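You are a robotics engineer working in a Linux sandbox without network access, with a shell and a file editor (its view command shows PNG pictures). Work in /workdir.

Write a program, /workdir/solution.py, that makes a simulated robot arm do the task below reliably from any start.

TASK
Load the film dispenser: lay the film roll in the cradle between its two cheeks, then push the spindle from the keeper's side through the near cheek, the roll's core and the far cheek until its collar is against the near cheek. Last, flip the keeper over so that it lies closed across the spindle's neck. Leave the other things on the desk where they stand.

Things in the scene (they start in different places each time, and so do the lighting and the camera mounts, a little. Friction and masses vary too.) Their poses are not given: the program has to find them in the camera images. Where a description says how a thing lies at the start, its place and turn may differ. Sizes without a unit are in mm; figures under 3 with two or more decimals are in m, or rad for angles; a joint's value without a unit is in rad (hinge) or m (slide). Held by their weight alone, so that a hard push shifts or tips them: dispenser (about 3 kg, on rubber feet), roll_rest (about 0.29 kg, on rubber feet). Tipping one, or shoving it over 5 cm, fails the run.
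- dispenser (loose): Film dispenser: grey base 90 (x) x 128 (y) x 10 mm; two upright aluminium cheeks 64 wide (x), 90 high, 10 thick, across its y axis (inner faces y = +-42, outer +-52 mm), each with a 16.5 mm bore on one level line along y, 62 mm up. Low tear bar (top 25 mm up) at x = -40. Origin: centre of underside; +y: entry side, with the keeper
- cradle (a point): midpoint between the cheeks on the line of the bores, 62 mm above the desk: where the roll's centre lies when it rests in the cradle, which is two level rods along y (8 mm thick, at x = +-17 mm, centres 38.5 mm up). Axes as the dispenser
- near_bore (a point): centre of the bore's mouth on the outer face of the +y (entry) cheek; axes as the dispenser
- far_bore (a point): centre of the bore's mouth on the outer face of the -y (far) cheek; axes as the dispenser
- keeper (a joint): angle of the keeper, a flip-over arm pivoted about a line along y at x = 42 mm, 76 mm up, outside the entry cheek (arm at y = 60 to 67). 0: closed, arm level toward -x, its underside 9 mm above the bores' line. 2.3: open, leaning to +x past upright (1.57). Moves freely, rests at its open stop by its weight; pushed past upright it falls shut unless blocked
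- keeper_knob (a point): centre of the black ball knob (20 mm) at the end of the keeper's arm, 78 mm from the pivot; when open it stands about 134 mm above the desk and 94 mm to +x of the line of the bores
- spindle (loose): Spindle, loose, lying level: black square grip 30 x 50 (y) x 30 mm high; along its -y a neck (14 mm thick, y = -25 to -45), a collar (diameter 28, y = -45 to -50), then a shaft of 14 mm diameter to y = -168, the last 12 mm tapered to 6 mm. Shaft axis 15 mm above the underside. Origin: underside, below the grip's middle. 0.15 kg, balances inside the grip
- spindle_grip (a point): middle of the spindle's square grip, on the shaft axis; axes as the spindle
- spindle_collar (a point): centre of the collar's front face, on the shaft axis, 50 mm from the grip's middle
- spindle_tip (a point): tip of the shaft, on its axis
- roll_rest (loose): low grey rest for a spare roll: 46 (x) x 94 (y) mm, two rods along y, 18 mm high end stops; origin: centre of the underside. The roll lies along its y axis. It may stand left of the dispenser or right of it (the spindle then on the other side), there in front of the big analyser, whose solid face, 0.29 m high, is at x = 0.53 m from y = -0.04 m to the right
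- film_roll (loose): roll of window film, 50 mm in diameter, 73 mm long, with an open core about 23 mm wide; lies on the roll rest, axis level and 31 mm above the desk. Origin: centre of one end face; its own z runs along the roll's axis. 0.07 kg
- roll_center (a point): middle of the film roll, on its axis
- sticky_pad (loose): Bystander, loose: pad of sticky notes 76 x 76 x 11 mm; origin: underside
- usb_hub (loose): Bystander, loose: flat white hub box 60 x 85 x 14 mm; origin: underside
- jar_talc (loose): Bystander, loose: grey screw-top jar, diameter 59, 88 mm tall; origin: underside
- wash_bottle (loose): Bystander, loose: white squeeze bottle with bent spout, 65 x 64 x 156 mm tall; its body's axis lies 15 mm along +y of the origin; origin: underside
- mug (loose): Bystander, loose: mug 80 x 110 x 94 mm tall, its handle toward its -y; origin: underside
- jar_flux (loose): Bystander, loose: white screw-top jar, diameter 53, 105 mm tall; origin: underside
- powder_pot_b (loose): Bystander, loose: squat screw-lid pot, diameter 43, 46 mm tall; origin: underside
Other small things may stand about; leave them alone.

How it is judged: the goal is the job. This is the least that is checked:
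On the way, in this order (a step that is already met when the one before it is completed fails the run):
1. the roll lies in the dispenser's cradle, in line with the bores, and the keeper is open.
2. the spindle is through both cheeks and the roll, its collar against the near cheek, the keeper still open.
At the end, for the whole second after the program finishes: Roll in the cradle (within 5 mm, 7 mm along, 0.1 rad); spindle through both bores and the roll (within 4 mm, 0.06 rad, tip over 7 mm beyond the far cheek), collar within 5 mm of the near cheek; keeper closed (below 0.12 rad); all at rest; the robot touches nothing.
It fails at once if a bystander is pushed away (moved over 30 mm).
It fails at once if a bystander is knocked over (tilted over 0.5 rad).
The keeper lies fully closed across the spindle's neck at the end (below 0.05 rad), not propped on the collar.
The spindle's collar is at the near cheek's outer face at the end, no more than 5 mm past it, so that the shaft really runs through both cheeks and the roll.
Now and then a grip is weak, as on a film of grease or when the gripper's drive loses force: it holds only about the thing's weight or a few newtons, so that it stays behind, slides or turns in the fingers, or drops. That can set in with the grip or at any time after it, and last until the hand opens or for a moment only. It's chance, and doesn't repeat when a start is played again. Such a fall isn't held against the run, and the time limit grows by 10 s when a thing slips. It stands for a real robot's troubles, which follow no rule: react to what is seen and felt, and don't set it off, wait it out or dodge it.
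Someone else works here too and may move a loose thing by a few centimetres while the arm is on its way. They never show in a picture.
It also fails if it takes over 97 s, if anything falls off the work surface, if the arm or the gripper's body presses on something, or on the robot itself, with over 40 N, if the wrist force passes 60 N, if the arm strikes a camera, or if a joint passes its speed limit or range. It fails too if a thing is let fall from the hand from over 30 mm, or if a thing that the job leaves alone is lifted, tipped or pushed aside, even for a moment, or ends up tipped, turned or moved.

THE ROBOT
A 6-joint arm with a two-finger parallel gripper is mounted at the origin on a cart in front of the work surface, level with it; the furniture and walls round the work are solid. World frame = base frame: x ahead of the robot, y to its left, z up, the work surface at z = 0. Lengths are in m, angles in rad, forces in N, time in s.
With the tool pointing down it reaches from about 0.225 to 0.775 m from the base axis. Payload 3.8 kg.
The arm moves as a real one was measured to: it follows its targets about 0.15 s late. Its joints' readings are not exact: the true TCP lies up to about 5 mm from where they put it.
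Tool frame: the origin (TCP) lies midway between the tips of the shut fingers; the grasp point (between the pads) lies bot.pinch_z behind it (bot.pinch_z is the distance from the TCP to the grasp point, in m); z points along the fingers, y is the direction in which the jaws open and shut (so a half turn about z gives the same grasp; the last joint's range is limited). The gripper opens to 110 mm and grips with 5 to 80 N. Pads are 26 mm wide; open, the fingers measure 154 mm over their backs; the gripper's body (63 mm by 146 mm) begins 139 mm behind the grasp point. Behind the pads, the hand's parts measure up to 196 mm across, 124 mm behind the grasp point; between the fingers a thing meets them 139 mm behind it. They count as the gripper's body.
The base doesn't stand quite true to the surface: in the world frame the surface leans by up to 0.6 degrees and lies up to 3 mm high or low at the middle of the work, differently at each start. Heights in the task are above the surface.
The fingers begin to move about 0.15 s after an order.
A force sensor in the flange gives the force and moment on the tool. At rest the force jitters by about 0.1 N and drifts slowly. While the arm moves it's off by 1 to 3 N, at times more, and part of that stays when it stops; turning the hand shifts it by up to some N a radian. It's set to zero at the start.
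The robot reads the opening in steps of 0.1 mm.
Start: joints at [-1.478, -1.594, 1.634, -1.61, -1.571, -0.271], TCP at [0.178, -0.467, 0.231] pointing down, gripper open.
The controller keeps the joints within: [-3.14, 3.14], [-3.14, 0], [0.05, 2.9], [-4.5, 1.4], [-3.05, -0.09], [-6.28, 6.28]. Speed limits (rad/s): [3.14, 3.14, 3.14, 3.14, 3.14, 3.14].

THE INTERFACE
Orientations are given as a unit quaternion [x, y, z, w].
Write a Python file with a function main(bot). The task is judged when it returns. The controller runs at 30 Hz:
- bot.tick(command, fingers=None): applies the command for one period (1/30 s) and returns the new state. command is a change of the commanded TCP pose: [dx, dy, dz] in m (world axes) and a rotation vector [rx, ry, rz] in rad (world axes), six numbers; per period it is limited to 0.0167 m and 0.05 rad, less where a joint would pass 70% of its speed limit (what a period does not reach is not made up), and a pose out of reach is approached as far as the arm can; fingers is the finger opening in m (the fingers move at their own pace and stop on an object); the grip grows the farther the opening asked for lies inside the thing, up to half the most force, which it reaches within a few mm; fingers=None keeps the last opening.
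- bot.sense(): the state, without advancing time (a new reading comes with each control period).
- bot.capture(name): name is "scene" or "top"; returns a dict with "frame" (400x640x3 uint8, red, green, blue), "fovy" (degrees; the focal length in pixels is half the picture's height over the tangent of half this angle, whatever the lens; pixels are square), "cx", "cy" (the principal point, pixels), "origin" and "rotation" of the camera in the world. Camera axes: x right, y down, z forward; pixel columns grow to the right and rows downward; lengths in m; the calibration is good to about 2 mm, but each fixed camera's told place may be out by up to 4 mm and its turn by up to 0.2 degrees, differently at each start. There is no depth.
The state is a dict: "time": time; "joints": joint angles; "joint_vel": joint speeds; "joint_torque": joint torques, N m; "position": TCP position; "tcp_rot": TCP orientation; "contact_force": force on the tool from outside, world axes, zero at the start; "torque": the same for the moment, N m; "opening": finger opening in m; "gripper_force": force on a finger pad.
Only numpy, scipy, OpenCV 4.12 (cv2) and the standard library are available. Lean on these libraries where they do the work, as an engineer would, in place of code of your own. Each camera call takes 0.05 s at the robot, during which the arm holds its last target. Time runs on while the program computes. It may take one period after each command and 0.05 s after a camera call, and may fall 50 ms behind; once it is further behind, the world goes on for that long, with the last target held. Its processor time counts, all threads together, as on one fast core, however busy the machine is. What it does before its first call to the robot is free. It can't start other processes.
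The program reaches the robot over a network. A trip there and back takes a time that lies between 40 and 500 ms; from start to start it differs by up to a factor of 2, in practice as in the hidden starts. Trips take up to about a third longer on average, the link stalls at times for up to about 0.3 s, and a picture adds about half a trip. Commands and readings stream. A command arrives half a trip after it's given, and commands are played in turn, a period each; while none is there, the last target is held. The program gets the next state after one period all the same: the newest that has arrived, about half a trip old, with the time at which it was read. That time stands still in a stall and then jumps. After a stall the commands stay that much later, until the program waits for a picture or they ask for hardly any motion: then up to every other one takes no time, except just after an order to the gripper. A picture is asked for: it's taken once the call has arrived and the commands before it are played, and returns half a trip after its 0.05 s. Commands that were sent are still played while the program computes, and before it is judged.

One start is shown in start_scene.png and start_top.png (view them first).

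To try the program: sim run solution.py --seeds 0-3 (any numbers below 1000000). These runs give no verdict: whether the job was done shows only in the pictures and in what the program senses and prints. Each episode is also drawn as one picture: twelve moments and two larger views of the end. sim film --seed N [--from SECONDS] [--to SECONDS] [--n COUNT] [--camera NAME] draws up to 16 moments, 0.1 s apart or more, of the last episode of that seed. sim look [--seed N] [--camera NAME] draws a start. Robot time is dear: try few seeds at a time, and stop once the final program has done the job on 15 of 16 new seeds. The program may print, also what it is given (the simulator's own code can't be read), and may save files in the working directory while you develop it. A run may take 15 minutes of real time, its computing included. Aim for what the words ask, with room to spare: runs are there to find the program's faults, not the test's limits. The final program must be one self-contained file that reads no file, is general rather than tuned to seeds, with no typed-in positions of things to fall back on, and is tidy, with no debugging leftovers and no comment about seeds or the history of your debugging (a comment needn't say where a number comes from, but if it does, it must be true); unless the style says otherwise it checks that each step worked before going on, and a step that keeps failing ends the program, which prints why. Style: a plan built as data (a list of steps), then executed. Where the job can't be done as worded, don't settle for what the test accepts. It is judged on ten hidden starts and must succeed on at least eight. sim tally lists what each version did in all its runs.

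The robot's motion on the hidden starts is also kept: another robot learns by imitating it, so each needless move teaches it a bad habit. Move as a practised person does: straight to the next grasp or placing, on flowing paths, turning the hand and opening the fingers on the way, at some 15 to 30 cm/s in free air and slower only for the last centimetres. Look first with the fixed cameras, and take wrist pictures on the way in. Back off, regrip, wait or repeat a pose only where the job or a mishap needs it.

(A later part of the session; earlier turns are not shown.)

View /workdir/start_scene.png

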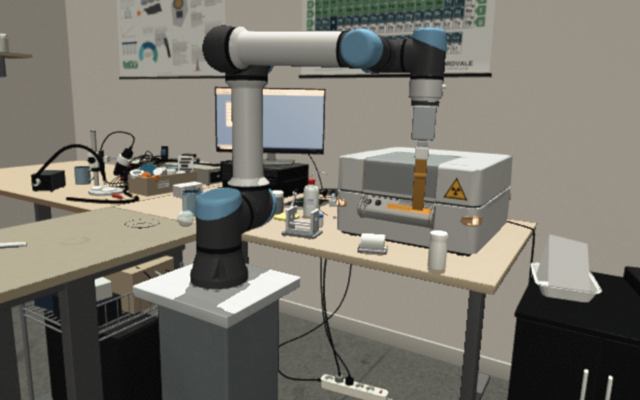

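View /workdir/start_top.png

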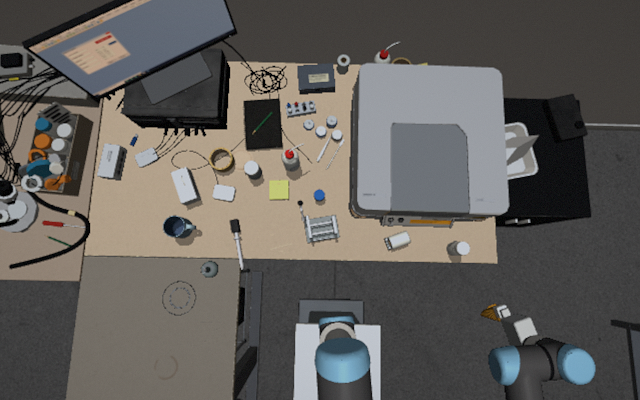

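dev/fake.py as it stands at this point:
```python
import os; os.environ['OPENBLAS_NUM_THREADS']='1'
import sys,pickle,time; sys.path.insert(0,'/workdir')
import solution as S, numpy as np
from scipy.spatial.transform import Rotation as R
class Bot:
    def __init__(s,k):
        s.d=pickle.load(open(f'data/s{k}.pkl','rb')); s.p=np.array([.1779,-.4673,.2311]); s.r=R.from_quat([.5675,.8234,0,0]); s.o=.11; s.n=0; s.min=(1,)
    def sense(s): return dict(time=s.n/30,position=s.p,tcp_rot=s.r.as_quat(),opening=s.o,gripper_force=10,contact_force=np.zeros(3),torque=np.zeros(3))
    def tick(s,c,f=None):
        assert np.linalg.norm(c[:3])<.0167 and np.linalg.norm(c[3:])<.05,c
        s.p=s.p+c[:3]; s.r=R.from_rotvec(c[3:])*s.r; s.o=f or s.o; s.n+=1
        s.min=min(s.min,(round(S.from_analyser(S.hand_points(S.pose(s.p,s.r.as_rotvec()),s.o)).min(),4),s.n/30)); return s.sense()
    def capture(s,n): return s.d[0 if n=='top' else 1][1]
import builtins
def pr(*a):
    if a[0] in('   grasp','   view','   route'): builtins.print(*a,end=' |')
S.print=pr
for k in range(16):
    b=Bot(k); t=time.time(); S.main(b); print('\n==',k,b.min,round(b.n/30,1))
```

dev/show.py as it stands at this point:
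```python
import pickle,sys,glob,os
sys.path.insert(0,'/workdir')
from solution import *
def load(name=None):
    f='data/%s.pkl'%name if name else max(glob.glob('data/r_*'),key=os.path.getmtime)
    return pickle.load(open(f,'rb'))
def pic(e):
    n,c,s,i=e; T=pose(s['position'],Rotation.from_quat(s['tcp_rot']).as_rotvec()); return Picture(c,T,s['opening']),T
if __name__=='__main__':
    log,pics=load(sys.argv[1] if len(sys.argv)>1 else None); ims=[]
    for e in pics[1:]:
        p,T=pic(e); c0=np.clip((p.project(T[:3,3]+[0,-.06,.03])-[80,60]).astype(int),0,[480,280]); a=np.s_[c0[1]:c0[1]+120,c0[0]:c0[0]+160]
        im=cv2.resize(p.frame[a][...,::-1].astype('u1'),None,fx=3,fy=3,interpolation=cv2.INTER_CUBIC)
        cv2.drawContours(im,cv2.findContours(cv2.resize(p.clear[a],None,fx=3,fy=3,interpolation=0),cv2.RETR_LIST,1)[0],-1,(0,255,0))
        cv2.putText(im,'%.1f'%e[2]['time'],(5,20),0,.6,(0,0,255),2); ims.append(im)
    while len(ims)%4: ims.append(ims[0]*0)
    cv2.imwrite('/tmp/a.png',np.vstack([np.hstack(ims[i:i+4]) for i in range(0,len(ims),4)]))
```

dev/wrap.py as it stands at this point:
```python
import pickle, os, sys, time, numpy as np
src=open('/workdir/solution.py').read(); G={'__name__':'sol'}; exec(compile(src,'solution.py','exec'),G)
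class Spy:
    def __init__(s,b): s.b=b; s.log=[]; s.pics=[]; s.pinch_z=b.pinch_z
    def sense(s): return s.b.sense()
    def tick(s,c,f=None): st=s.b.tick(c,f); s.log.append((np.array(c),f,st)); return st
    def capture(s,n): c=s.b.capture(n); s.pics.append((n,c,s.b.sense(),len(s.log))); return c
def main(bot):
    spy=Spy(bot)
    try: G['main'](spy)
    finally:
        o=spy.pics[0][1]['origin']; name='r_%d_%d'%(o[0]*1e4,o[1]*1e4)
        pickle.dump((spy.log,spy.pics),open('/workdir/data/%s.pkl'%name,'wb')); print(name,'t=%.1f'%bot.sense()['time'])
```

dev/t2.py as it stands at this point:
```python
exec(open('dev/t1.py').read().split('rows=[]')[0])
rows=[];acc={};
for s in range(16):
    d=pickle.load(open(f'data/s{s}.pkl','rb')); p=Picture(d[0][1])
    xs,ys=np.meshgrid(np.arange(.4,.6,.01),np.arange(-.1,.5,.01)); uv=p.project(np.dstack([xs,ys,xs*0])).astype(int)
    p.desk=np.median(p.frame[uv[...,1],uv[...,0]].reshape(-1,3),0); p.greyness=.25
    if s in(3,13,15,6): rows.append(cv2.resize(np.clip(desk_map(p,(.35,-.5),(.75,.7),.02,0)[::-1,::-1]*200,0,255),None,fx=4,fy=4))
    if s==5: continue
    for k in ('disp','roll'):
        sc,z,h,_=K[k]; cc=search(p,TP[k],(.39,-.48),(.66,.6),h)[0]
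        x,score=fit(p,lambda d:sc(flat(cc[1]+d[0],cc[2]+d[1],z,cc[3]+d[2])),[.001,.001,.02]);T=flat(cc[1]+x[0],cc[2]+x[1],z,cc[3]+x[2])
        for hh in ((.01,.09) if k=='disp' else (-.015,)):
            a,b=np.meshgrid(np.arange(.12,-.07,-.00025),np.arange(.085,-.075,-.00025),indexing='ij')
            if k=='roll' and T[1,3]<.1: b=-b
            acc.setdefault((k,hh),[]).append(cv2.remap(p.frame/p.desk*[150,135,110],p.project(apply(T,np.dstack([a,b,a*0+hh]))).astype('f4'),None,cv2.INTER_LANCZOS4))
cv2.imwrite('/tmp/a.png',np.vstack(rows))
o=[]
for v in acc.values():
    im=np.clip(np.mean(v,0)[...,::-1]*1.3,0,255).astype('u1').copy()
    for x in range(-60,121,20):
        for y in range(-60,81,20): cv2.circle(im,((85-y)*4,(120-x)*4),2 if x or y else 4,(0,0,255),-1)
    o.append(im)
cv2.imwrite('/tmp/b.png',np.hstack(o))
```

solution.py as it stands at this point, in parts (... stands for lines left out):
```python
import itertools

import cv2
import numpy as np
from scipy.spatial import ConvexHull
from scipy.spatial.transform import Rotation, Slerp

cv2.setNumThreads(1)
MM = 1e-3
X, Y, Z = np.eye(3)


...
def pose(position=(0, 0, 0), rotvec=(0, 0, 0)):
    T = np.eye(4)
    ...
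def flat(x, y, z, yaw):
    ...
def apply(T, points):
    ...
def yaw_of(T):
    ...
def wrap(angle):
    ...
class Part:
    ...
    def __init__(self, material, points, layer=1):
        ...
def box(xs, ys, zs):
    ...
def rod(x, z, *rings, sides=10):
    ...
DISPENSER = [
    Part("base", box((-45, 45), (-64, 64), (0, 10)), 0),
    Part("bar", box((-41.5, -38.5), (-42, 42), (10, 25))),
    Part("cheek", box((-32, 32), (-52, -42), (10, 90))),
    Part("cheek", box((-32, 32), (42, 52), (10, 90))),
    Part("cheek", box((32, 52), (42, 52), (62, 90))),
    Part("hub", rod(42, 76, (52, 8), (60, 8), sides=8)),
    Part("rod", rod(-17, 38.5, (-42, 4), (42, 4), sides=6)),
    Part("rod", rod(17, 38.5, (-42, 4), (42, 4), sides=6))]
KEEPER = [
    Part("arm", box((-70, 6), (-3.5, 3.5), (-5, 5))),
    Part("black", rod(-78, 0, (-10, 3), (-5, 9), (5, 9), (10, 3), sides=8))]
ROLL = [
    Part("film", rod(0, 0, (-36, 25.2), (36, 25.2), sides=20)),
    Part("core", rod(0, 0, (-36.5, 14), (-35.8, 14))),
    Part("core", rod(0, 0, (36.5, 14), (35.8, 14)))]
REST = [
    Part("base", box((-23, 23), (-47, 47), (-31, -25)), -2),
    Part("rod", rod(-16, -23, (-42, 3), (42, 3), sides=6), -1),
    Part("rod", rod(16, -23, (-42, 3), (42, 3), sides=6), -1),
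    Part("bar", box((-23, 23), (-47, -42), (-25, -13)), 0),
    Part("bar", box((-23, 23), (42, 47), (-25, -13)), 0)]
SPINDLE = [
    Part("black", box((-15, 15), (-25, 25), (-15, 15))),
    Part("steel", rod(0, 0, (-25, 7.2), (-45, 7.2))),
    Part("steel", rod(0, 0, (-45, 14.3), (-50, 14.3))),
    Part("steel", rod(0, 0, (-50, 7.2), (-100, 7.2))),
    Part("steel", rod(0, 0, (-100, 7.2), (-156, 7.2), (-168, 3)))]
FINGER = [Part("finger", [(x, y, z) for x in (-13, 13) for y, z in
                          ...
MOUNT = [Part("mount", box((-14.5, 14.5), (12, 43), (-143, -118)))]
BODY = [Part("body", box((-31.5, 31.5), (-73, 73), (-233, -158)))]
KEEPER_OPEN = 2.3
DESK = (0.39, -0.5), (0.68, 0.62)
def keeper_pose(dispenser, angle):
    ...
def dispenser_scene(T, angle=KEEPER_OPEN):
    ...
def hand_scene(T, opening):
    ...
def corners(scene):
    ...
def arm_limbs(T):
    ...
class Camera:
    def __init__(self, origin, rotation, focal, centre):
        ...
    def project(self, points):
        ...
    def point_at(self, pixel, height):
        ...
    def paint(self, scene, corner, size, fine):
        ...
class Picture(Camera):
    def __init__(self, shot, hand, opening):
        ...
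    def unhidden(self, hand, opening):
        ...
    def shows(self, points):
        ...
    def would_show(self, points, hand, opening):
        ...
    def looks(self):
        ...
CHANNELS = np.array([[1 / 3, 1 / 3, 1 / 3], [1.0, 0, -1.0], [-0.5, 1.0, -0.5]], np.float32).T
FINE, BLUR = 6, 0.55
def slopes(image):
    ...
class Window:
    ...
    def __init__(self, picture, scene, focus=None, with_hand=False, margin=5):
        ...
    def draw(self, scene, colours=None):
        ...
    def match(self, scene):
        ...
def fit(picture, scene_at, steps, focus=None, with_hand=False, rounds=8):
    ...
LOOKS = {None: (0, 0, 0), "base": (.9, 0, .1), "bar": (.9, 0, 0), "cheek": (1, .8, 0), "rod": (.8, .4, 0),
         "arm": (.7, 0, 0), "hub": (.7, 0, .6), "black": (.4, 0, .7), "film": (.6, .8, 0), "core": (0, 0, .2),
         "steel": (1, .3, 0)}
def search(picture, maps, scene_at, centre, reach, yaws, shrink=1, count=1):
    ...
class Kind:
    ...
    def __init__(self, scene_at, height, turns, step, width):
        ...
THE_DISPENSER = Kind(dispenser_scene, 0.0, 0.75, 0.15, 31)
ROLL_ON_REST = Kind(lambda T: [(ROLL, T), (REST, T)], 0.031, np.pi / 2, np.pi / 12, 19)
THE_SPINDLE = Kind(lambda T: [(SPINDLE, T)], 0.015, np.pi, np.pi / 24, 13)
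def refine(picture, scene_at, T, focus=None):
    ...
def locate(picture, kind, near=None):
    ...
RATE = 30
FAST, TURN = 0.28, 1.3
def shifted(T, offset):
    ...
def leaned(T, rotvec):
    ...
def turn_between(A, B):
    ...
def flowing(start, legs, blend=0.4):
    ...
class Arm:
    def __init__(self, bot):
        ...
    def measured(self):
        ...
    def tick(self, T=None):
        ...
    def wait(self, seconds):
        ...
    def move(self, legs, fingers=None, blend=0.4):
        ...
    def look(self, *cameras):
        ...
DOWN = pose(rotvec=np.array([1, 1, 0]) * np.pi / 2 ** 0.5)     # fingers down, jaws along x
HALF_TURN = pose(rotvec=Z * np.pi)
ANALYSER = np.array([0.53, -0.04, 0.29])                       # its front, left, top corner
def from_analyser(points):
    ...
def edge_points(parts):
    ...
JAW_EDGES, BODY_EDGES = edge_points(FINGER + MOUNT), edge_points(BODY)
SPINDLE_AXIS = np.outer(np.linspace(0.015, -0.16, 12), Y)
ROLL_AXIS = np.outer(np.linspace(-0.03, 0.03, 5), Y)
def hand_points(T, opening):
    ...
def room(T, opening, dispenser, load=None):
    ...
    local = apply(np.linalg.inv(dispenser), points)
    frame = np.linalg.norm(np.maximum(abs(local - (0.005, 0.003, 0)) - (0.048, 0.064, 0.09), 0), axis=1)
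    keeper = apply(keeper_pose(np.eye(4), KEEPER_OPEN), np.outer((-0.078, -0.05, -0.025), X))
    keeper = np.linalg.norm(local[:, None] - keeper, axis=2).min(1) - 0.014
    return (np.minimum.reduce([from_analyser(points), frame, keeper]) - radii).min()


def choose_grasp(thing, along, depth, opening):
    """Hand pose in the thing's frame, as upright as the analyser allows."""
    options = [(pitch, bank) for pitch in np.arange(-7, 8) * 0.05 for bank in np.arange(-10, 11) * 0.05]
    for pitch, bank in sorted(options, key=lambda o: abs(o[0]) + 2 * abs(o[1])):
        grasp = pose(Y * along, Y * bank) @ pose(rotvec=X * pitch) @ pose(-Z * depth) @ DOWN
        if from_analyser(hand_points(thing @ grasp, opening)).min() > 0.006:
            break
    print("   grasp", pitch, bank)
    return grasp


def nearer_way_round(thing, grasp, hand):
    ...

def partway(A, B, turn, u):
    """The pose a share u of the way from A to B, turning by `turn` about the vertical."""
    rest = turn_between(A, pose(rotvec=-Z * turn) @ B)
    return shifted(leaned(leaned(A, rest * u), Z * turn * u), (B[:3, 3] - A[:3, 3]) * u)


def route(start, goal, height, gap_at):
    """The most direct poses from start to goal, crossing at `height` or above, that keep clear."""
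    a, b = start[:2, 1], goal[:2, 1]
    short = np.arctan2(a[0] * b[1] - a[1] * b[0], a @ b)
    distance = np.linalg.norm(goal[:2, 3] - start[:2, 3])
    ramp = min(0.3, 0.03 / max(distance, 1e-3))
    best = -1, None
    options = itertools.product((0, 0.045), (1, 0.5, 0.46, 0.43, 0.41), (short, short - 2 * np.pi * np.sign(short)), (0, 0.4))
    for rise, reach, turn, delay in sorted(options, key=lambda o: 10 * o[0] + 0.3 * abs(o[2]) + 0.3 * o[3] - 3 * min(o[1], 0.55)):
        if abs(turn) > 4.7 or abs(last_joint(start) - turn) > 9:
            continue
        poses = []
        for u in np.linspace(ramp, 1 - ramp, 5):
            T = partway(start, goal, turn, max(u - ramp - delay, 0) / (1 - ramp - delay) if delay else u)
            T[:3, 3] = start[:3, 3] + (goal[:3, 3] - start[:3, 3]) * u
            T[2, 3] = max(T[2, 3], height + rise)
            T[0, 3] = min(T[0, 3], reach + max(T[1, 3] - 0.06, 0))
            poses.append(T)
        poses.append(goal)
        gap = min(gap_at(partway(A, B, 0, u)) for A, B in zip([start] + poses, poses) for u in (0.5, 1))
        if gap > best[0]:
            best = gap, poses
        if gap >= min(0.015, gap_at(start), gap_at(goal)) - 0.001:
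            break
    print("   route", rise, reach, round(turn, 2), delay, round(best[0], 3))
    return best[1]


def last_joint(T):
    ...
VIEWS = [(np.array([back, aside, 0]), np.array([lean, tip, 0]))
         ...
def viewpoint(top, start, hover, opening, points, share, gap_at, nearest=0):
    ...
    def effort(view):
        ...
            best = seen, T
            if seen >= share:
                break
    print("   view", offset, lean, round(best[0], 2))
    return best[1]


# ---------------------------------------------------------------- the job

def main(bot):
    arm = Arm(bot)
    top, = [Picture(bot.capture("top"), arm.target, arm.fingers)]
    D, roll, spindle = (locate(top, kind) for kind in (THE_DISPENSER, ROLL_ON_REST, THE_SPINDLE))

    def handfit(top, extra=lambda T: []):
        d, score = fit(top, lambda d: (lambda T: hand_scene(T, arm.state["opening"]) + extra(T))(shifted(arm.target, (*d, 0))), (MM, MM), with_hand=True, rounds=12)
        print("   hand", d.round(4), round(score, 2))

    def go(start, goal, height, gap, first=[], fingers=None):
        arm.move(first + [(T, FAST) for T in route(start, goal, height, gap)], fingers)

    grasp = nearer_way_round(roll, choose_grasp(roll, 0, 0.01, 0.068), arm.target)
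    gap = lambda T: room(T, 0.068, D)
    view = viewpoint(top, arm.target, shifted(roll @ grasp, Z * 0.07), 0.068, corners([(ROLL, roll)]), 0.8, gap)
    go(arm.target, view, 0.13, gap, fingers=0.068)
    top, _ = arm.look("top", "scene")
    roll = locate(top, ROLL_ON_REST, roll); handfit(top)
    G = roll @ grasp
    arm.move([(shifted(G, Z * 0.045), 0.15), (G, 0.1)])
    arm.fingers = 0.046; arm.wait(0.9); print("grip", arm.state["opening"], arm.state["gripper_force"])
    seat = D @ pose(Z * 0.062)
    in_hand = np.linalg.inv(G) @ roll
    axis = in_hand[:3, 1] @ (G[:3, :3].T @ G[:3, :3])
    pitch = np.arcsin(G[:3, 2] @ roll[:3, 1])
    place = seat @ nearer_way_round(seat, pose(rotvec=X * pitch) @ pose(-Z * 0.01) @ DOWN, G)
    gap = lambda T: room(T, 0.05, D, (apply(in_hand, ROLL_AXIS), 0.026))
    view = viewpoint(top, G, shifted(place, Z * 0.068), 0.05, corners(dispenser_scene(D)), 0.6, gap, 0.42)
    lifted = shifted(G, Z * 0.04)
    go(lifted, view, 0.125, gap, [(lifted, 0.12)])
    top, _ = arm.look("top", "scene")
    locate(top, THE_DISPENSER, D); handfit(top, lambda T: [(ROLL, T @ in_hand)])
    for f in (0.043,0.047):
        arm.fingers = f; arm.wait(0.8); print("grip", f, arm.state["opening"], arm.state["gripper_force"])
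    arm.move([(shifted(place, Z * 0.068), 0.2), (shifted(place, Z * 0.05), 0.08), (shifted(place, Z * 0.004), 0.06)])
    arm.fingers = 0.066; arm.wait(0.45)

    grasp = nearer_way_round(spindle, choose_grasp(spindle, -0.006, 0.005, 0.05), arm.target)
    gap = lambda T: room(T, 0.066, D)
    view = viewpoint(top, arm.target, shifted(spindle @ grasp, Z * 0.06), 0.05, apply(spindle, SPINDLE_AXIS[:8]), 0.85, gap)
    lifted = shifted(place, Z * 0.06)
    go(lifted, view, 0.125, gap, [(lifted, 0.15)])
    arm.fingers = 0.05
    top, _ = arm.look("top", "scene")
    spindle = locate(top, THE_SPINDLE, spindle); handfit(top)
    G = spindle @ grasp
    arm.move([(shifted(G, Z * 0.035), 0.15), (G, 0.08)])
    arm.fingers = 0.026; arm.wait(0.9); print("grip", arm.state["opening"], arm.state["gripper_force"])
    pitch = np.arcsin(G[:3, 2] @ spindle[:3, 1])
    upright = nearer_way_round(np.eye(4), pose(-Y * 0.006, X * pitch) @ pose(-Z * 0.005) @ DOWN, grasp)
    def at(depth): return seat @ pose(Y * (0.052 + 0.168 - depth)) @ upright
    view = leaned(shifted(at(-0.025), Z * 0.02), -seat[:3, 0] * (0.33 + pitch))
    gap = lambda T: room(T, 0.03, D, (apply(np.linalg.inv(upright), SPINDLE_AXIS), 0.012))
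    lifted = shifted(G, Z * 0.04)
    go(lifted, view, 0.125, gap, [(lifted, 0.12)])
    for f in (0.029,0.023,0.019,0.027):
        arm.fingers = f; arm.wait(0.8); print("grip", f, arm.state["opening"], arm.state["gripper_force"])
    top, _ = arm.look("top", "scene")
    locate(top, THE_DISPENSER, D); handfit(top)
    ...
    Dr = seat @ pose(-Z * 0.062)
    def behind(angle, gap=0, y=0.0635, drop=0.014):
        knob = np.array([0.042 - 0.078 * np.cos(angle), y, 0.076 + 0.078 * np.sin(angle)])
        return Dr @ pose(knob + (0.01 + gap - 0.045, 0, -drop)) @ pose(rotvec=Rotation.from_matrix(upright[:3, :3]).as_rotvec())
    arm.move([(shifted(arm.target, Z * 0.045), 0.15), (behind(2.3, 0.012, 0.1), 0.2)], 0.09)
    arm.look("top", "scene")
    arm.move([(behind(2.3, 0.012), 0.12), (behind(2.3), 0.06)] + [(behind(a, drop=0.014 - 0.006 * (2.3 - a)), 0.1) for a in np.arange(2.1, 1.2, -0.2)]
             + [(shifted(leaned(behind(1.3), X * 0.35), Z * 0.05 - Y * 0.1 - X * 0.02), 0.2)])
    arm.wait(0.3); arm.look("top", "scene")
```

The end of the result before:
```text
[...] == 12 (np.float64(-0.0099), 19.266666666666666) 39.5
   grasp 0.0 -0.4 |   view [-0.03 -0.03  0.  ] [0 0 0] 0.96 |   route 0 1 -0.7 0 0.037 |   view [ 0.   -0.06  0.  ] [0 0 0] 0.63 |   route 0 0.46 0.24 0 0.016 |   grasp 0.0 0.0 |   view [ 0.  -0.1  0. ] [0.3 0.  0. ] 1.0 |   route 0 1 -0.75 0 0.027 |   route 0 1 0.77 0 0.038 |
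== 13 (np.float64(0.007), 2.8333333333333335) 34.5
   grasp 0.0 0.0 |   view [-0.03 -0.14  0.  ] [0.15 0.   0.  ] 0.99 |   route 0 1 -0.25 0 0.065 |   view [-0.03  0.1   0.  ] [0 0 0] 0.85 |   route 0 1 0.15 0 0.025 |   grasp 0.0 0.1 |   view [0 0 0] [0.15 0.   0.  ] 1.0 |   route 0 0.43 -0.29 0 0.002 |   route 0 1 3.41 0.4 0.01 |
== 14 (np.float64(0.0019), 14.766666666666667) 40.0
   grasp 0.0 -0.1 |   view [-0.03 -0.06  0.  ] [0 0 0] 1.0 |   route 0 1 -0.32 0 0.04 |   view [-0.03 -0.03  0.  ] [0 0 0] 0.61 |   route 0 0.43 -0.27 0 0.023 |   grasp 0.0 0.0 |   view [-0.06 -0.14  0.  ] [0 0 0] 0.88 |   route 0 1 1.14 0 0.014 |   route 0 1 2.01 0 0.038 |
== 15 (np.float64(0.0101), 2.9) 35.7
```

```bash
cd /workdir; python3 - <<'E'
s=open('dev/rest.py').read()
a=s.index('def room(');b=s.index('def choose_grasp')
s=s[:a]+'''class Room:
    """Gaps that the hand, the wrist and a carried load leave to the analyser and the dispenser."""

    def __init__(self, dispenser, opening, load=np.zeros((1, 3)), radius=0.0):
        self.to_dispenser, self.opening = np.linalg.inv(dispenser), opening
        self.keeper = apply(keeper_pose(dispenser, KEEPER_OPEN), np.outer((-0.078, -0.05, -0.025), X))
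        self.hand, self.load, self.radius = hand_points(np.eye(4), opening), load, radius

    def gaps(self, T):
        wrist = np.vstack([np.linspace(a, b, 6) for a, b, _ in arm_limbs(T)[:3]])
        gaps = [from_analyser(wrist).min() - 0.053]
        for points, radius in ((apply(T, self.hand), 0), (apply(T, self.load), self.radius)):
            outside = abs(apply(self.to_dispenser, points) - (0.004, 0.002, 0)) - (0.048, 0.064, 0.09)
            gaps += [from_analyser(points).min() - radius, outside.max(1).min() - radius,
                     cdist(points, self.keeper).min() - 0.014 - radius]
        return np.array(gaps)

    def shortfall(self, poses, wanted, give_up=np.inf):
        """By how much the way through the poses falls short of the wanted gaps."""
        worst = 0
        for A, B in zip(poses, poses[1:]):
            for T in (B, partway(A, B, 0, 0.5)):
                worst = max(worst, (wanted - self.gaps(T)).max())
                if worst >= give_up:
                    return worst
        return worst

    def wanted(self, *ends):
        return np.minimum(0.016, np.min([self.gaps(T) for T in ends], axis=0)) - 0.001


'''+s[b:]
a=s.index('def route(');b=s.index('# ---------------------------------------------------------------- the job')
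s=s[:a]+'''def route(start, goal, room, spin=0.0):
    """The most direct clear way to the goal, above the things on the desk; `spin` is the last joint's angle."""
    a, b = start[:2, 1], goal[:2, 1]
    short = np.arctan2(a[0] * b[1] - a[1] * b[0], a @ b)
    turns = [t for t in (short, short - 2 * np.pi * np.sign(short)) if abs(t) < 5 and abs(spin - t) < 5.9]
    ramp = min(0.3, 0.03 / max(np.linalg.norm(goal[:2, 3] - start[:2, 3]), MM))
    shares = np.linspace(ramp, 1 - ramp, 5)
    ways = []
    for rise, back, bulge in itertools.product((0, 0.045), (0, 0.025, 0.05, 0.09, 0.14), BULGES):
        points = start[:3, 3] + np.outer(shares, goal[:3, 3] - start[:3, 3])
        points[:, 2] = np.maximum(points[:, 2], CRUISE + rise)
        points[:, 0] = np.maximum(points[:, 0] - back * np.array(bulge), np.minimum(points[:, 0], OVER_DESK))
        length = np.linalg.norm(np.diff(np.vstack([start[:3, 3], points, goal[:3, 3]]), axis=0), axis=1).sum()
        if back or bulge is BULGES[0]:
            ways += [(length + 0.1 * abs(turn) + 0.05 * abs(turn) * i, points, turn, timing)
                     for turn in turns for i, timing in enumerate((shares, (0, 0.1, 0.4, 0.7, 1)))]
    wanted, least, best = room.wanted(start, goal), np.inf, None
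    for _, points, turn, timing in sorted(ways, key=lambda way: way[0]):
        poses = [partway(start, goal, turn, u) for u in timing]
        for T, point in zip(poses, points):
            T[:3, 3] = point
        shortfall = room.shortfall([start, *poses, goal], wanted, least)
        if shortfall < least:
            least, best = shortfall, poses + [goal]
        if least < MM:
            break
    print("   route", round(_, 2), round(turn, 2), round(least, 3))
    return best


CRUISE, OVER_DESK = 0.125, 0.42
BULGES = (0.3, 0.8, 1, 0.8, 0.3), (1, 1, 0.7, 0.35, 0), (0, 0.35, 0.7, 1, 1), (1, 1, 1, 1, 1)
VIEWS = [(np.array([back, aside, 0]), np.array([lean, tip, 0]))
         for back in (0, -0.03, -0.06) for aside in (0, -0.03, -0.06, -0.1, -0.14, 0.05, 0.1)
         for lean in (0, 0.15, 0.3, 0.42, -0.2, -0.35) for tip in (0, -0.2)]


def viewpoint(top, start, hover, room, points, share, nearest=0.0):
    """The handiest pose near `hover` at which the robot leaves a share of the points open to the top camera."""
    def effort(view):
        offset, lean = view
        return (2 * np.linalg.norm(offset) + np.linalg.norm(hover[:3, 3] + offset - start[:3, 3])
                + 0.25 * np.linalg.norm(lean))

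    wanted, most, best = room.wanted(hover), -1, hover
    for offset, lean in sorted(VIEWS, key=effort):
        T = shifted(leaned(hover, lean), offset)
        T[2, 3] = max(T[2, 3], min(T[2, 3] + 0.7 * np.linalg.norm(offset), CRUISE))
        seen = top.would_show(points, T, room.opening) if T[0, 3] >= min(nearest, hover[0, 3]) else -1
        if seen > most and room.shortfall([hover, T], wanted) < MM:
            most, best = seen, T
            if seen >= share:
                break
    print("   view", offset, lean, round(most, 2))
    return best


def drawn_back(T, room, height):
    """T raised, and drawn toward the robot if the analyser is close."""
    return shifted(T, Z * height - X * np.clip(0.018 - room.gaps(T)[[1, 4]].min(), 0, 0.03))


'''+s[b:]
s=s.replace('''    def go(start, goal, height, gap, first=[], fingers=None):
        arm.move(first + [(T, FAST) for T in route(start, goal, height, gap)], fingers)''','''    def go(start, goal, height, gap, first=[], fingers=None):
        arm.move(first + [(T, FAST) for T in route(start, goal, gap)], fingers)''')
s=s.replace("gap = lambda T: room(T, 0.068, D)","gap = Room(D, 0.068)").replace("0.068, corners([(ROLL, roll)]), 0.8, gap)","gap, corners([(ROLL, roll)]), 0.8)")
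s=s.replace("gap = lambda T: room(T, 0.05, D, (apply(in_hand, ROLL_AXIS), 0.026))","gap = Room(D, 0.05, apply(in_hand, ROLL_AXIS), 0.026)").replace("0.05, corners(dispenser_scene(D)), 0.6, gap, 0.42)","gap, corners(dispenser_scene(D)), 0.6, 0.42)")
s=s.replace("lifted = shifted(G, Z * 0.04)","lifted = drawn_back(G, gap, 0.04)")
s=s.replace("gap = lambda T: room(T, 0.066, D)","gap = Room(D, 0.05)").replace("0.05, apply(spindle, SPINDLE_AXIS[:8]), 0.85, gap)","gap, apply(spindle, SPINDLE_AXIS[:8]), 0.85)")
s=s.replace("    go(lifted, view, 0.125, gap, [(lifted, 0.15)])\n    arm.fingers = 0.05\n","    arm.move([(lifted, 0.15)]); go(lifted, view, 0.125, gap, fingers=0.05)\n")
s=s.replace("gap = lambda T: room(T, 0.03, D, (apply(np.linalg.inv(upright), SPINDLE_AXIS), 0.012))","gap = Room(D, 0.03, apply(np.linalg.inv(upright), SPINDLE_AXIS), 0.012)")
s=s.replace("shifted(leaned(behind(1.3), X * 0.35), Z * 0.05 - Y * 0.1 - X * 0.02)","shifted(behind(1.3), Z * 0.04 - X * 0.12)")
open('dev/rest.py','w').write(s)
s=open('dev/vis.py').read().replace("from scipy.spatial.transform","from scipy.spatial.distance import cdist\nfrom scipy.spatial.transform");open('dev/vis.py','w').write(s)
E
cat dev/vis.py dev/rest.py > solution.py; time python3 dev/fake.py
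cat > dev/probe.py <<'E'
import numpy as np
exec(open('/workdir/solution.py').read().split('def main')[0])
def main(bot):
    arm=Arm(bot); H=leaned(flat(0,0,0,np.pi/2)@DOWN,-Y*0.6)
    if np.linalg.norm(turn_between(arm.target,H))>2: H=H@HALF_TURN
    arm.move([(shifted(H,(.4,-.28,.2)),.25)],0.0)
    for z,x0 in ((.2,.513),(.115,.492),(.085,.492),(.05,.5)):
        arm.move([(shifted(H,(.46,-.28,z)),.15),(shifted(H,(x0,-.28,z)),.1)]); arm.wait(.6); f0=arm.state['contact_force']
        while np.linalg.norm(arm.state['contact_force']-f0)<2.5 and arm.target[0,3]<.55: arm.tick(shifted(arm.target,X*.0001))
        T=arm.measured(); P=hand_points(T,0); print(z,P[P[:,0].argmax()].round(4),(arm.state['contact_force']-f0).round(1))
        arm.move([(shifted(H,(.46,-.28,z)),.1)],blend=.2)
E
sim run dev/probe.py --seeds 4
```

```text
   grasp 0.0 0.0 |   view [-0.03 -0.06  0.  ] [0.42 0.   0.  ] 0.82 |   route 0.91 -0.47 0 |   view [ 0.   -0.03  0.  ] [0 0 0] 0.6 |   route 0.42 0.43 0 |   grasp -0.1 -0.15000000000000002 |   view [0.   0.05 0.  ] [-0.2  0.   0. ] 0.88 |   route 0.26 -0.17 0 |   route 0.55 0.2 0 |
== 0 (np.float64(0.0033), 13.6) 37.8
   grasp 0.0 0.0 |   view [-0.06 -0.06  0.  ] [ 0.  -0.2  0. ] 0.92 |   route 0.48 -0.08 0 |   view [ 0.   -0.06  0.  ] [0 0 0] 0.72 |   route 0.24 -0.53 0 |   grasp 0.0 0.0 |   view [-0.06  0.    0.  ] [ 0.  -0.2  0. ] 0.88 |   route 0.34 0.15 0 |   route 0.21 -0.15 0 |
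== 1 (np.float64(0.0056), 3.033333333333333) 35.2
   grasp 0.0 0.0 |   view [-0.03 -0.1   0.  ] [0.3 0.  0. ] 1.0 |   route 0.88 -0.41 0 |   view [ 0.   -0.03  0.  ] [0 0 0] 0.71 |   route 0.42 -0.15 0 |   grasp 0.0 0.0 |   view [0.   0.05 0.  ] [-0.2  0.   0. ] 0.88 |   route 0.15 -0.06 0 |   route 0.51 0.06 0 |
== 2 (np.float64(0.0071), 14.533333333333333) 37.6
   grasp 0.0 0.0 |   view [-0.03 -0.06  0.  ] [0 0 0] 1.0 |   route 0.48 -0.41 0 |   view [ 0.   -0.06  0.  ] [0 0 0] 0.7 |   route 0.23 0.15 0 |   grasp 0.0 0.0 |   view [ 0.   -0.03  0.  ] [0.42 0.   0.  ] 1.0 |   route 0.2 0.24 0 |   route 0.47 2.88 0 |
== 3 (np.float64(0.0146), 3.1333333333333333) 35.7
   grasp 0.0 0.0 |   view [-0.03 -0.06  0.  ] [0 0 0] 1.0 |   route 0.5 -0.42 0 |   view [ 0.   -0.03  0.  ] [0.15 0.   0.  ] 0.77 |   route 0.27 -0.15 0 |   grasp 0.0 0.0 |   view [ 0.   -0.03  0.  ] [0.3 0.  0. ] 0.88 |   route 0.14 0.11 0 |   route 0.57 3.04 0 |
== 4 (np.float64(0.0153), 5.4) 35.8
   grasp 0.0 -0.4 |   view [0 0 0] [-0.2 -0.2  0. ] 0.86 |   route 0.51 -0.32 0 |   view [ 0.   -0.06  0.  ] [0 0 0] 0.63 |   route 0.36 -0.98 0 |   grasp 0.0 0.0 |   view [-0.03  0.    0.  ] [ 0.  -0.2  0. ] 1.0 |   route 0.44 1.32 0 |   route 0.35 -1.32 0 |
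== 5 (np.float64(0.0135), 2.1) 35.9
   grasp 0.0 0.0 |   view [-0.03 -0.1   0.  ] [0.3 0.  0. ] 0.94 |   route 0.94 -0.73 0 |   view [ 0.   -0.03  0.  ] [0 0 0] 0.62 |   route 0.46 0.36 0 |   grasp 0.0 0.0 |   view [0 0 0] [ 0.  -0.2  0. ] 1.0 |   route 0.49 -0.62 0 |   route 1.08 3.75 0 |
== 6 (np.float64(0.0126), 13.666666666666666) 39.8
   grasp 0.0 0.0 |   view [-0.03 -0.1   0.  ] [0.15 0.   0.  ] 1.0 |   route 0.8 -0.54 0 |   view [ 0.   -0.03  0.  ] [0 0 0] 0.72 |   route 0.35 0.07 0 |   grasp -0.1 0.35000000000000003 |   view [0 0 0] [0 0 0] 0.88 |   route 0.29 -0.19 0 |   route 0.94 -2.95 0 |
== 7 (np.float64(0.0061), 13.766666666666667) 38.2
   grasp 0.0 -0.35000000000000003 |   view [0 0 0] [0.15 0.   0.  ] 0.85 |   route 0.49 -0.67 0 |   view [ 0.   -0.03  0.  ] [0 0 0] 0.63 |   route 0.43 0.47 0.001 |   grasp 0.0 0.0 |   view [-0.06  0.    0.  ] [ 0.  -0.2  0. ] 1.0 |   route 0.43 -0.81 0 |   route 0.25 0.8 0 |
== 8 (np.float64(0.0086), 2.3666666666666667) 35.1
   grasp 0.0 0.0 |   view [-0.03 -0.1   0.  ] [ 0.3 -0.2  0. ] 1.0 |   route 0.98 -0.77 0 |   view [ 0.   -0.03  0.  ] [0 0 0] 0.61 |   route 0.5 0.6 0 |   grasp 0.0 0.0 |   view [0 0 0] [ 0.42 -0.2   0.  ] 0.88 |   route 0.37 -0.64 0 |   route 0.62 0.64 0 |
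== 9 (np.float64(0.0096), 15.766666666666667) 38.5
   grasp 0.0 0.0 |   view [ 0.   -0.06  0.  ] [0.42 0.   0.  ] 0.8 |   route 0.92 -0.38 0 |   view [ 0.   -0.03  0.  ] [0 0 0] 0.69 |   route 0.42 -0.1 0 |   grasp 0.0 0.0 |   view [0 0 0] [0.15 0.   0.  ] 1.0 |   route 0.44 0.13 0 |   route 0.99 3.01 0 |
== 10 (np.float64(0.0066), 19.0) 39.0
   grasp 0.0 -0.35000000000000003 |   view [ 0.   -0.03  0.  ] [0 0 0] 0.92 |   route 0.46 -0.25 0 |   view [ 0.   -0.03  0.  ] [0 0 0] 0.63 |   route 0.34 -0.36 0 |   grasp 0.0 0.0 |   view [ 0.  -0.1  0. ] [0.3 0.  0. ] 1.0 |   route 0.22 -1.13 0 |   route 0.26 1.13 0 |
== 11 (np.float64(0.0055), 2.7666666666666666) 35.2
   grasp 0.0 0.0 |   view [-0.03 -0.1   0.  ] [0.3 0.  0. ] 1.0 |   route 0.9 -0.66 0 |   view [ 0.   -0.03  0.  ] [0 0 0] 0.63 |   route 0.39 0.16 0 |   grasp 0.25 0.1 |   view [0 0 0] [0.15 0.   0.  ] 0.88 |   route 0.63 0.79 0 |   route 1.06 2.34 0 |
== 12 (np.float64(0.0069), 15.933333333333334) 39.9
   grasp 0.0 -0.4 |   view [-0.03 -0.03  0.  ] [0 0 0] 0.96 |   route 0.47 -0.7 0 |   view [ 0.   -0.06  0.  ] [0 0 0] 0.63 |   route 0.4 0.24 0 |   grasp 0.0 0.0 |   view [ 0.  -0.1  0. ] [0.3 0.  0. ] 1.0 |   route 0.16 -0.75 0 |   route 0.24 0.77 0 |
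== 13 (np.float64(0.007), 2.8666666666666667) 35.1
   grasp 0.0 0.0 |   view [-0.03 -0.1   0.  ] [0.3 0.  0. ] 1.0 |   route 0.87 -0.25 0 |   view [ 0.   -0.03  0.  ] [0 0 0] 0.63 |   route 0.44 0.16 0 |   grasp 0.0 0.1 |   view [0 0 0] [0.15 0.   0.  ] 1.0 |   route 0.49 -0.29 0 |   route 1.06 3.41 0 |
== 14 (np.float64(0.0088), 15.166666666666666) 39.6
   grasp 0.0 -0.1 |   view [-0.03 -0.06  0.  ] [0 0 0] 1.0 |   route 0.4 -0.32 0 |   view [-0.03 -0.03  0.  ] [0 0 0] 0.63 |   route 0.32 -0.27 0 |   grasp 0.0 0.0 |   view [ 0.   -0.03  0.  ] [0.42 0.   0.  ] 1.0 |   route 0.36 1.1 0 |   route 0.35 2.0 0 |
== 15 (np.float64(0.0101), 2.9) 35.5
seed 4: ran (70.01 s)
  peaks (forces smoothed over 0.04 s; joint_speed as a share of its limit): {'wrist_N': 7.25, 'joint_speed': 0.27}
  printed:
    0.2 [ 0.5484 -0.2781  0.2072] [-2.7  0.8  0.6]
    0.115 [ 0.5516 -0.278   0.1222] [-2.6 -0.1  0.4]
    0.085 [ 0.5515 -0.278   0.0922] [-2.7  0.2 -0.2]
    0.05 [ 0.5509 -0.278   0.0573] [-2.2 -0.4 -1.1]
seed 4 drawn, picture: /workdir/pics/film_20_4.png
1 run

real	0m25.387s
user	0m24.758s
sys	0m0.572s
```

```bash
cd /workdir; python3 - <<'E'
import sys; sys.path.insert(0,'dev')
from show import *
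d=pickle.load(open('data/s4.pkl','rb')); T=pose((.178,-.467,.231))@DOWN
t,s=Picture(d[0][1],T,.11),Picture(d[1][1],T,.11)
# orange strip + front edge, drawn for several heights
im=cv2.resize(s.frame[150:280,320:520,::-1].astype('u1'),None,fx=6,fy=6,interpolation=cv2.INTER_CUBIC)
for z in (.06,.08,.1,.12,.14,.16,.18):
    a=[t.point_at(t.project(np.array([.523,y,.02])),z) for y in (-.17,-.43)]
    uv=((s.project(np.array(a))-[320,150]+.5)*6).astype(int); cv2.line(im,*uv.tolist(),(0,255,0)); cv2.putText(im,'%.2f x=%.3f'%(z,a[0][0]),tuple((uv[0]-[150,0]).tolist()),0,.6,(0,0,255),2)
cv2.imwrite('/tmp/b.png',im)
E
sim run dev/wrap.py --seeds 4; python3 dev/show.py
```

View /tmp/b.png

View /tmp/a.png

```text
seed 4: ran (40.73 s, 1.14 s of it while the program computed)
  peaks (forces smoothed over 0.04 s; joint_speed as a share of its limit): {'wrist_N': 12.63, 'joint_speed': 0.41}
  printed:
       located [0.5408 0.1739 0.    ] -0.208 0.86 0.37 1.0
       located [ 0.4344 -0.0282  0.031 ] -0.053 0.96 0.5 1.0
       located [0.455  0.2641 0.015 ] 3.038 0.9 0.61 1.0
       grasp 0.0 0.0
       view [-0.03 -0.06  0.  ] [0 0 0] 1.0
       route 0.5 -0.42 0
       located [ 0.4344 -0.0282  0.031 ] -0.047 0.94 0.51 1.0
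       hand [-0.0069  0.001 ] 0.11
    grip 0.046900000000000004 36.87344021811441
       view [ 0.   -0.03  0.  ] [0.15 0.   0.  ] 0.77
       route 0.27 -0.16 0
       located [0.5688 0.2255 0.    ] -0.91 0.54 0.0 0.9583333333333334
       hand [ 0.0014 -0.0024] 0.13
    grip 0.043 0.046766 39.952897050679894
    grip 0.047 0.047436 17.278980635699526
       grasp 0.0 0.0
       view [ 0.   -0.03  0.  ] [0.3 0.  0. ] 0.88
       route 0.14 0.11 0
       located [0.4547 0.2638 0.015 ] 3.036 0.85 0.6 0.9591836734693877
       hand [-0.0032  0.0043] 0.04
    grip 0.027872 39.9444175651297
       route 0.57 3.04 0
    grip 0.029 0.029212000000000002 10.43116807937622
    grip 0.023 0.027872 39.93383605760755
    grip 0.019 0.027872 39.93383162698592
    grip 0.027 0.027872 38.92042720734025
       located [0.5407 0.1738 0.    ] -0.208 0.8 0.35 1.0
       hand [-0.0019 -0.0008] 0.1
       spindle [-0.0063 -0.0062] 0.33
      d -3.3 [ 0.1  0.1 -0.2] [0.02 0.   0.  ] [0. 0. 0.] 27.9 38.9
      d -0.7 [ 0.3 -0.  -0.2] [ 0.   -0.01 -0.  ] [0. 0. 0.] 27.9 38.9
      d 2.0 [0.3 0.  0.3] [ 0. -0. -0.] [0. 0. 0.] 27.9 38.9
      d 4.7 [ 0.2 -0.  -0. ] [ 0.01 -0.01 -0.  ] [0. 0. 0.] 27.9 38.9
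      d 7.3 [-0.2 -0.2 -0.3] [ 0.02 -0.04  0.02] [0. 0. 0.] 27.9 38.8
      d 10.0 [ 0.8  0.3 -0.2] [ 0.13 -0.22  0.1 ] [0. 0. 0.] 27.9 38.0
      d 12.7 [ 1.2  0.9 -0.2] [ 0.26 -0.45  0.21] [0. 0. 0.] 27.9 37.8
      d 15.3 [ 2.3  1.1 -0.1] [ 0.38 -0.72  0.33] [0.2 0.  0. ] 27.9 37.8
      d 21.3 [ 2.4  0.3 -0.2] [ 0.2  -0.85  0.4 ] [0.5 0.  0. ] 27.9 37.8
      d 29.3 [2.1 0.  0. ] [ 0.15 -0.71  0.32] [0.7 0.  0. ] 27.9 37.8
      d 37.3 [ 1.2  0.1 -0.3] [ 0.06 -0.43  0.19] [0.8 0.  0. ] 27.9 37.9
      d 45.3 [ 0.8 -0.8  0.1] [ 0.01 -0.16  0.06] [0.8 0.  0. ] 27.9 37.9
      d 53.3 [ 0.1 -0.3  0.3] [-0.01 -0.01  0.01] [0.8 0.  0. ] 27.9 37.9
      d 61.3 [ 0.   0.  -0.1] [-0.01  0.    0.01] [0.8 0.  0. ] 27.9 37.9
      d 69.3 [ 0.1  0.3 -0.1] [0. 0. 0.] [0.8 0.  0. ] 27.9 37.9
      d 77.3 [ 0.  -0.2 -0.1] [-0.01  0.    0.  ] [0.8 0.  0. ] 27.9 37.9
      d 85.3 [ 0.4 -0.4 -0.3] [-0.02  0.   -0.  ] [0.8 0.  0. ] 27.9 37.9
      d 90.0 [ 0.6 -0.5  0.1] [-0.02 -0.01  0.  ] [0.8 0.  0. ] 27.9 37.9
      d 92.7 [ 0.2  0.1 -0.1] [-0.02 -0.01  0.01] [0.8 0.  0. ] 27.9 37.9
      d 95.3 [ 0.1  0.1 -0.6] [-0.  0.  0.] [0.8 0.  0. ] 27.9 37.9
      d 98.0 [ 0.   0.3 -0.1] [-0.   -0.01  0.  ] [0.8 0.  0. ] 27.9 37.9
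      d 100.7 [-0.1 -0.1 -0.4] [-0.01  0.    0.  ] [0.8 0.  0. ] 27.9 37.9
      d 103.3 [ 0.1 -0.4 -0.1] [-0.01 -0.01  0.  ] [0.8 0.  0. ] 27.9 37.9
      d 106.0 [ 0.9  0.  -0. ] [ 0.13 -0.28  0.14] [0.8 0.  0. ] 27.9 37.8
      d 108.7 [ 2.4  0.8 -0.2] [ 0.41 -0.8   0.37] [0.9 0.  0. ] 27.9 37.9
      d 111.3 [ 2.6  0.3 -0.4] [ 0.28 -0.94  0.49] [1.3 0.  0. ] 27.9 38.0
      d 114.0 [ 1.8  0.9 -0.6] [ 0.35 -0.61  0.47] [1.5 0.  0. ] 27.9 38.0
      d 116.7 [ 0.4  1.4 -0.3] [ 0.5  -0.17  0.45] [1.5 0.  0. ] 27.9 38.0
      d 119.3 [-0.4  1.5 -0. ] [0.57 0.07 0.47] [1.5 0.  0. ] 27.9 38.1
      d 122.0 [ 0.   8.1 -0.8] [ 2.7 -0.   0.4] [1.5 0.  0. ] 27.9 38.2
      end 124.0 [ 1.59172174 12.09999842 -0.92643053]
    r_4115_894 t=39.4
seed 4 drawn, picture: /workdir/pics/film_21_4.png
1 run
```

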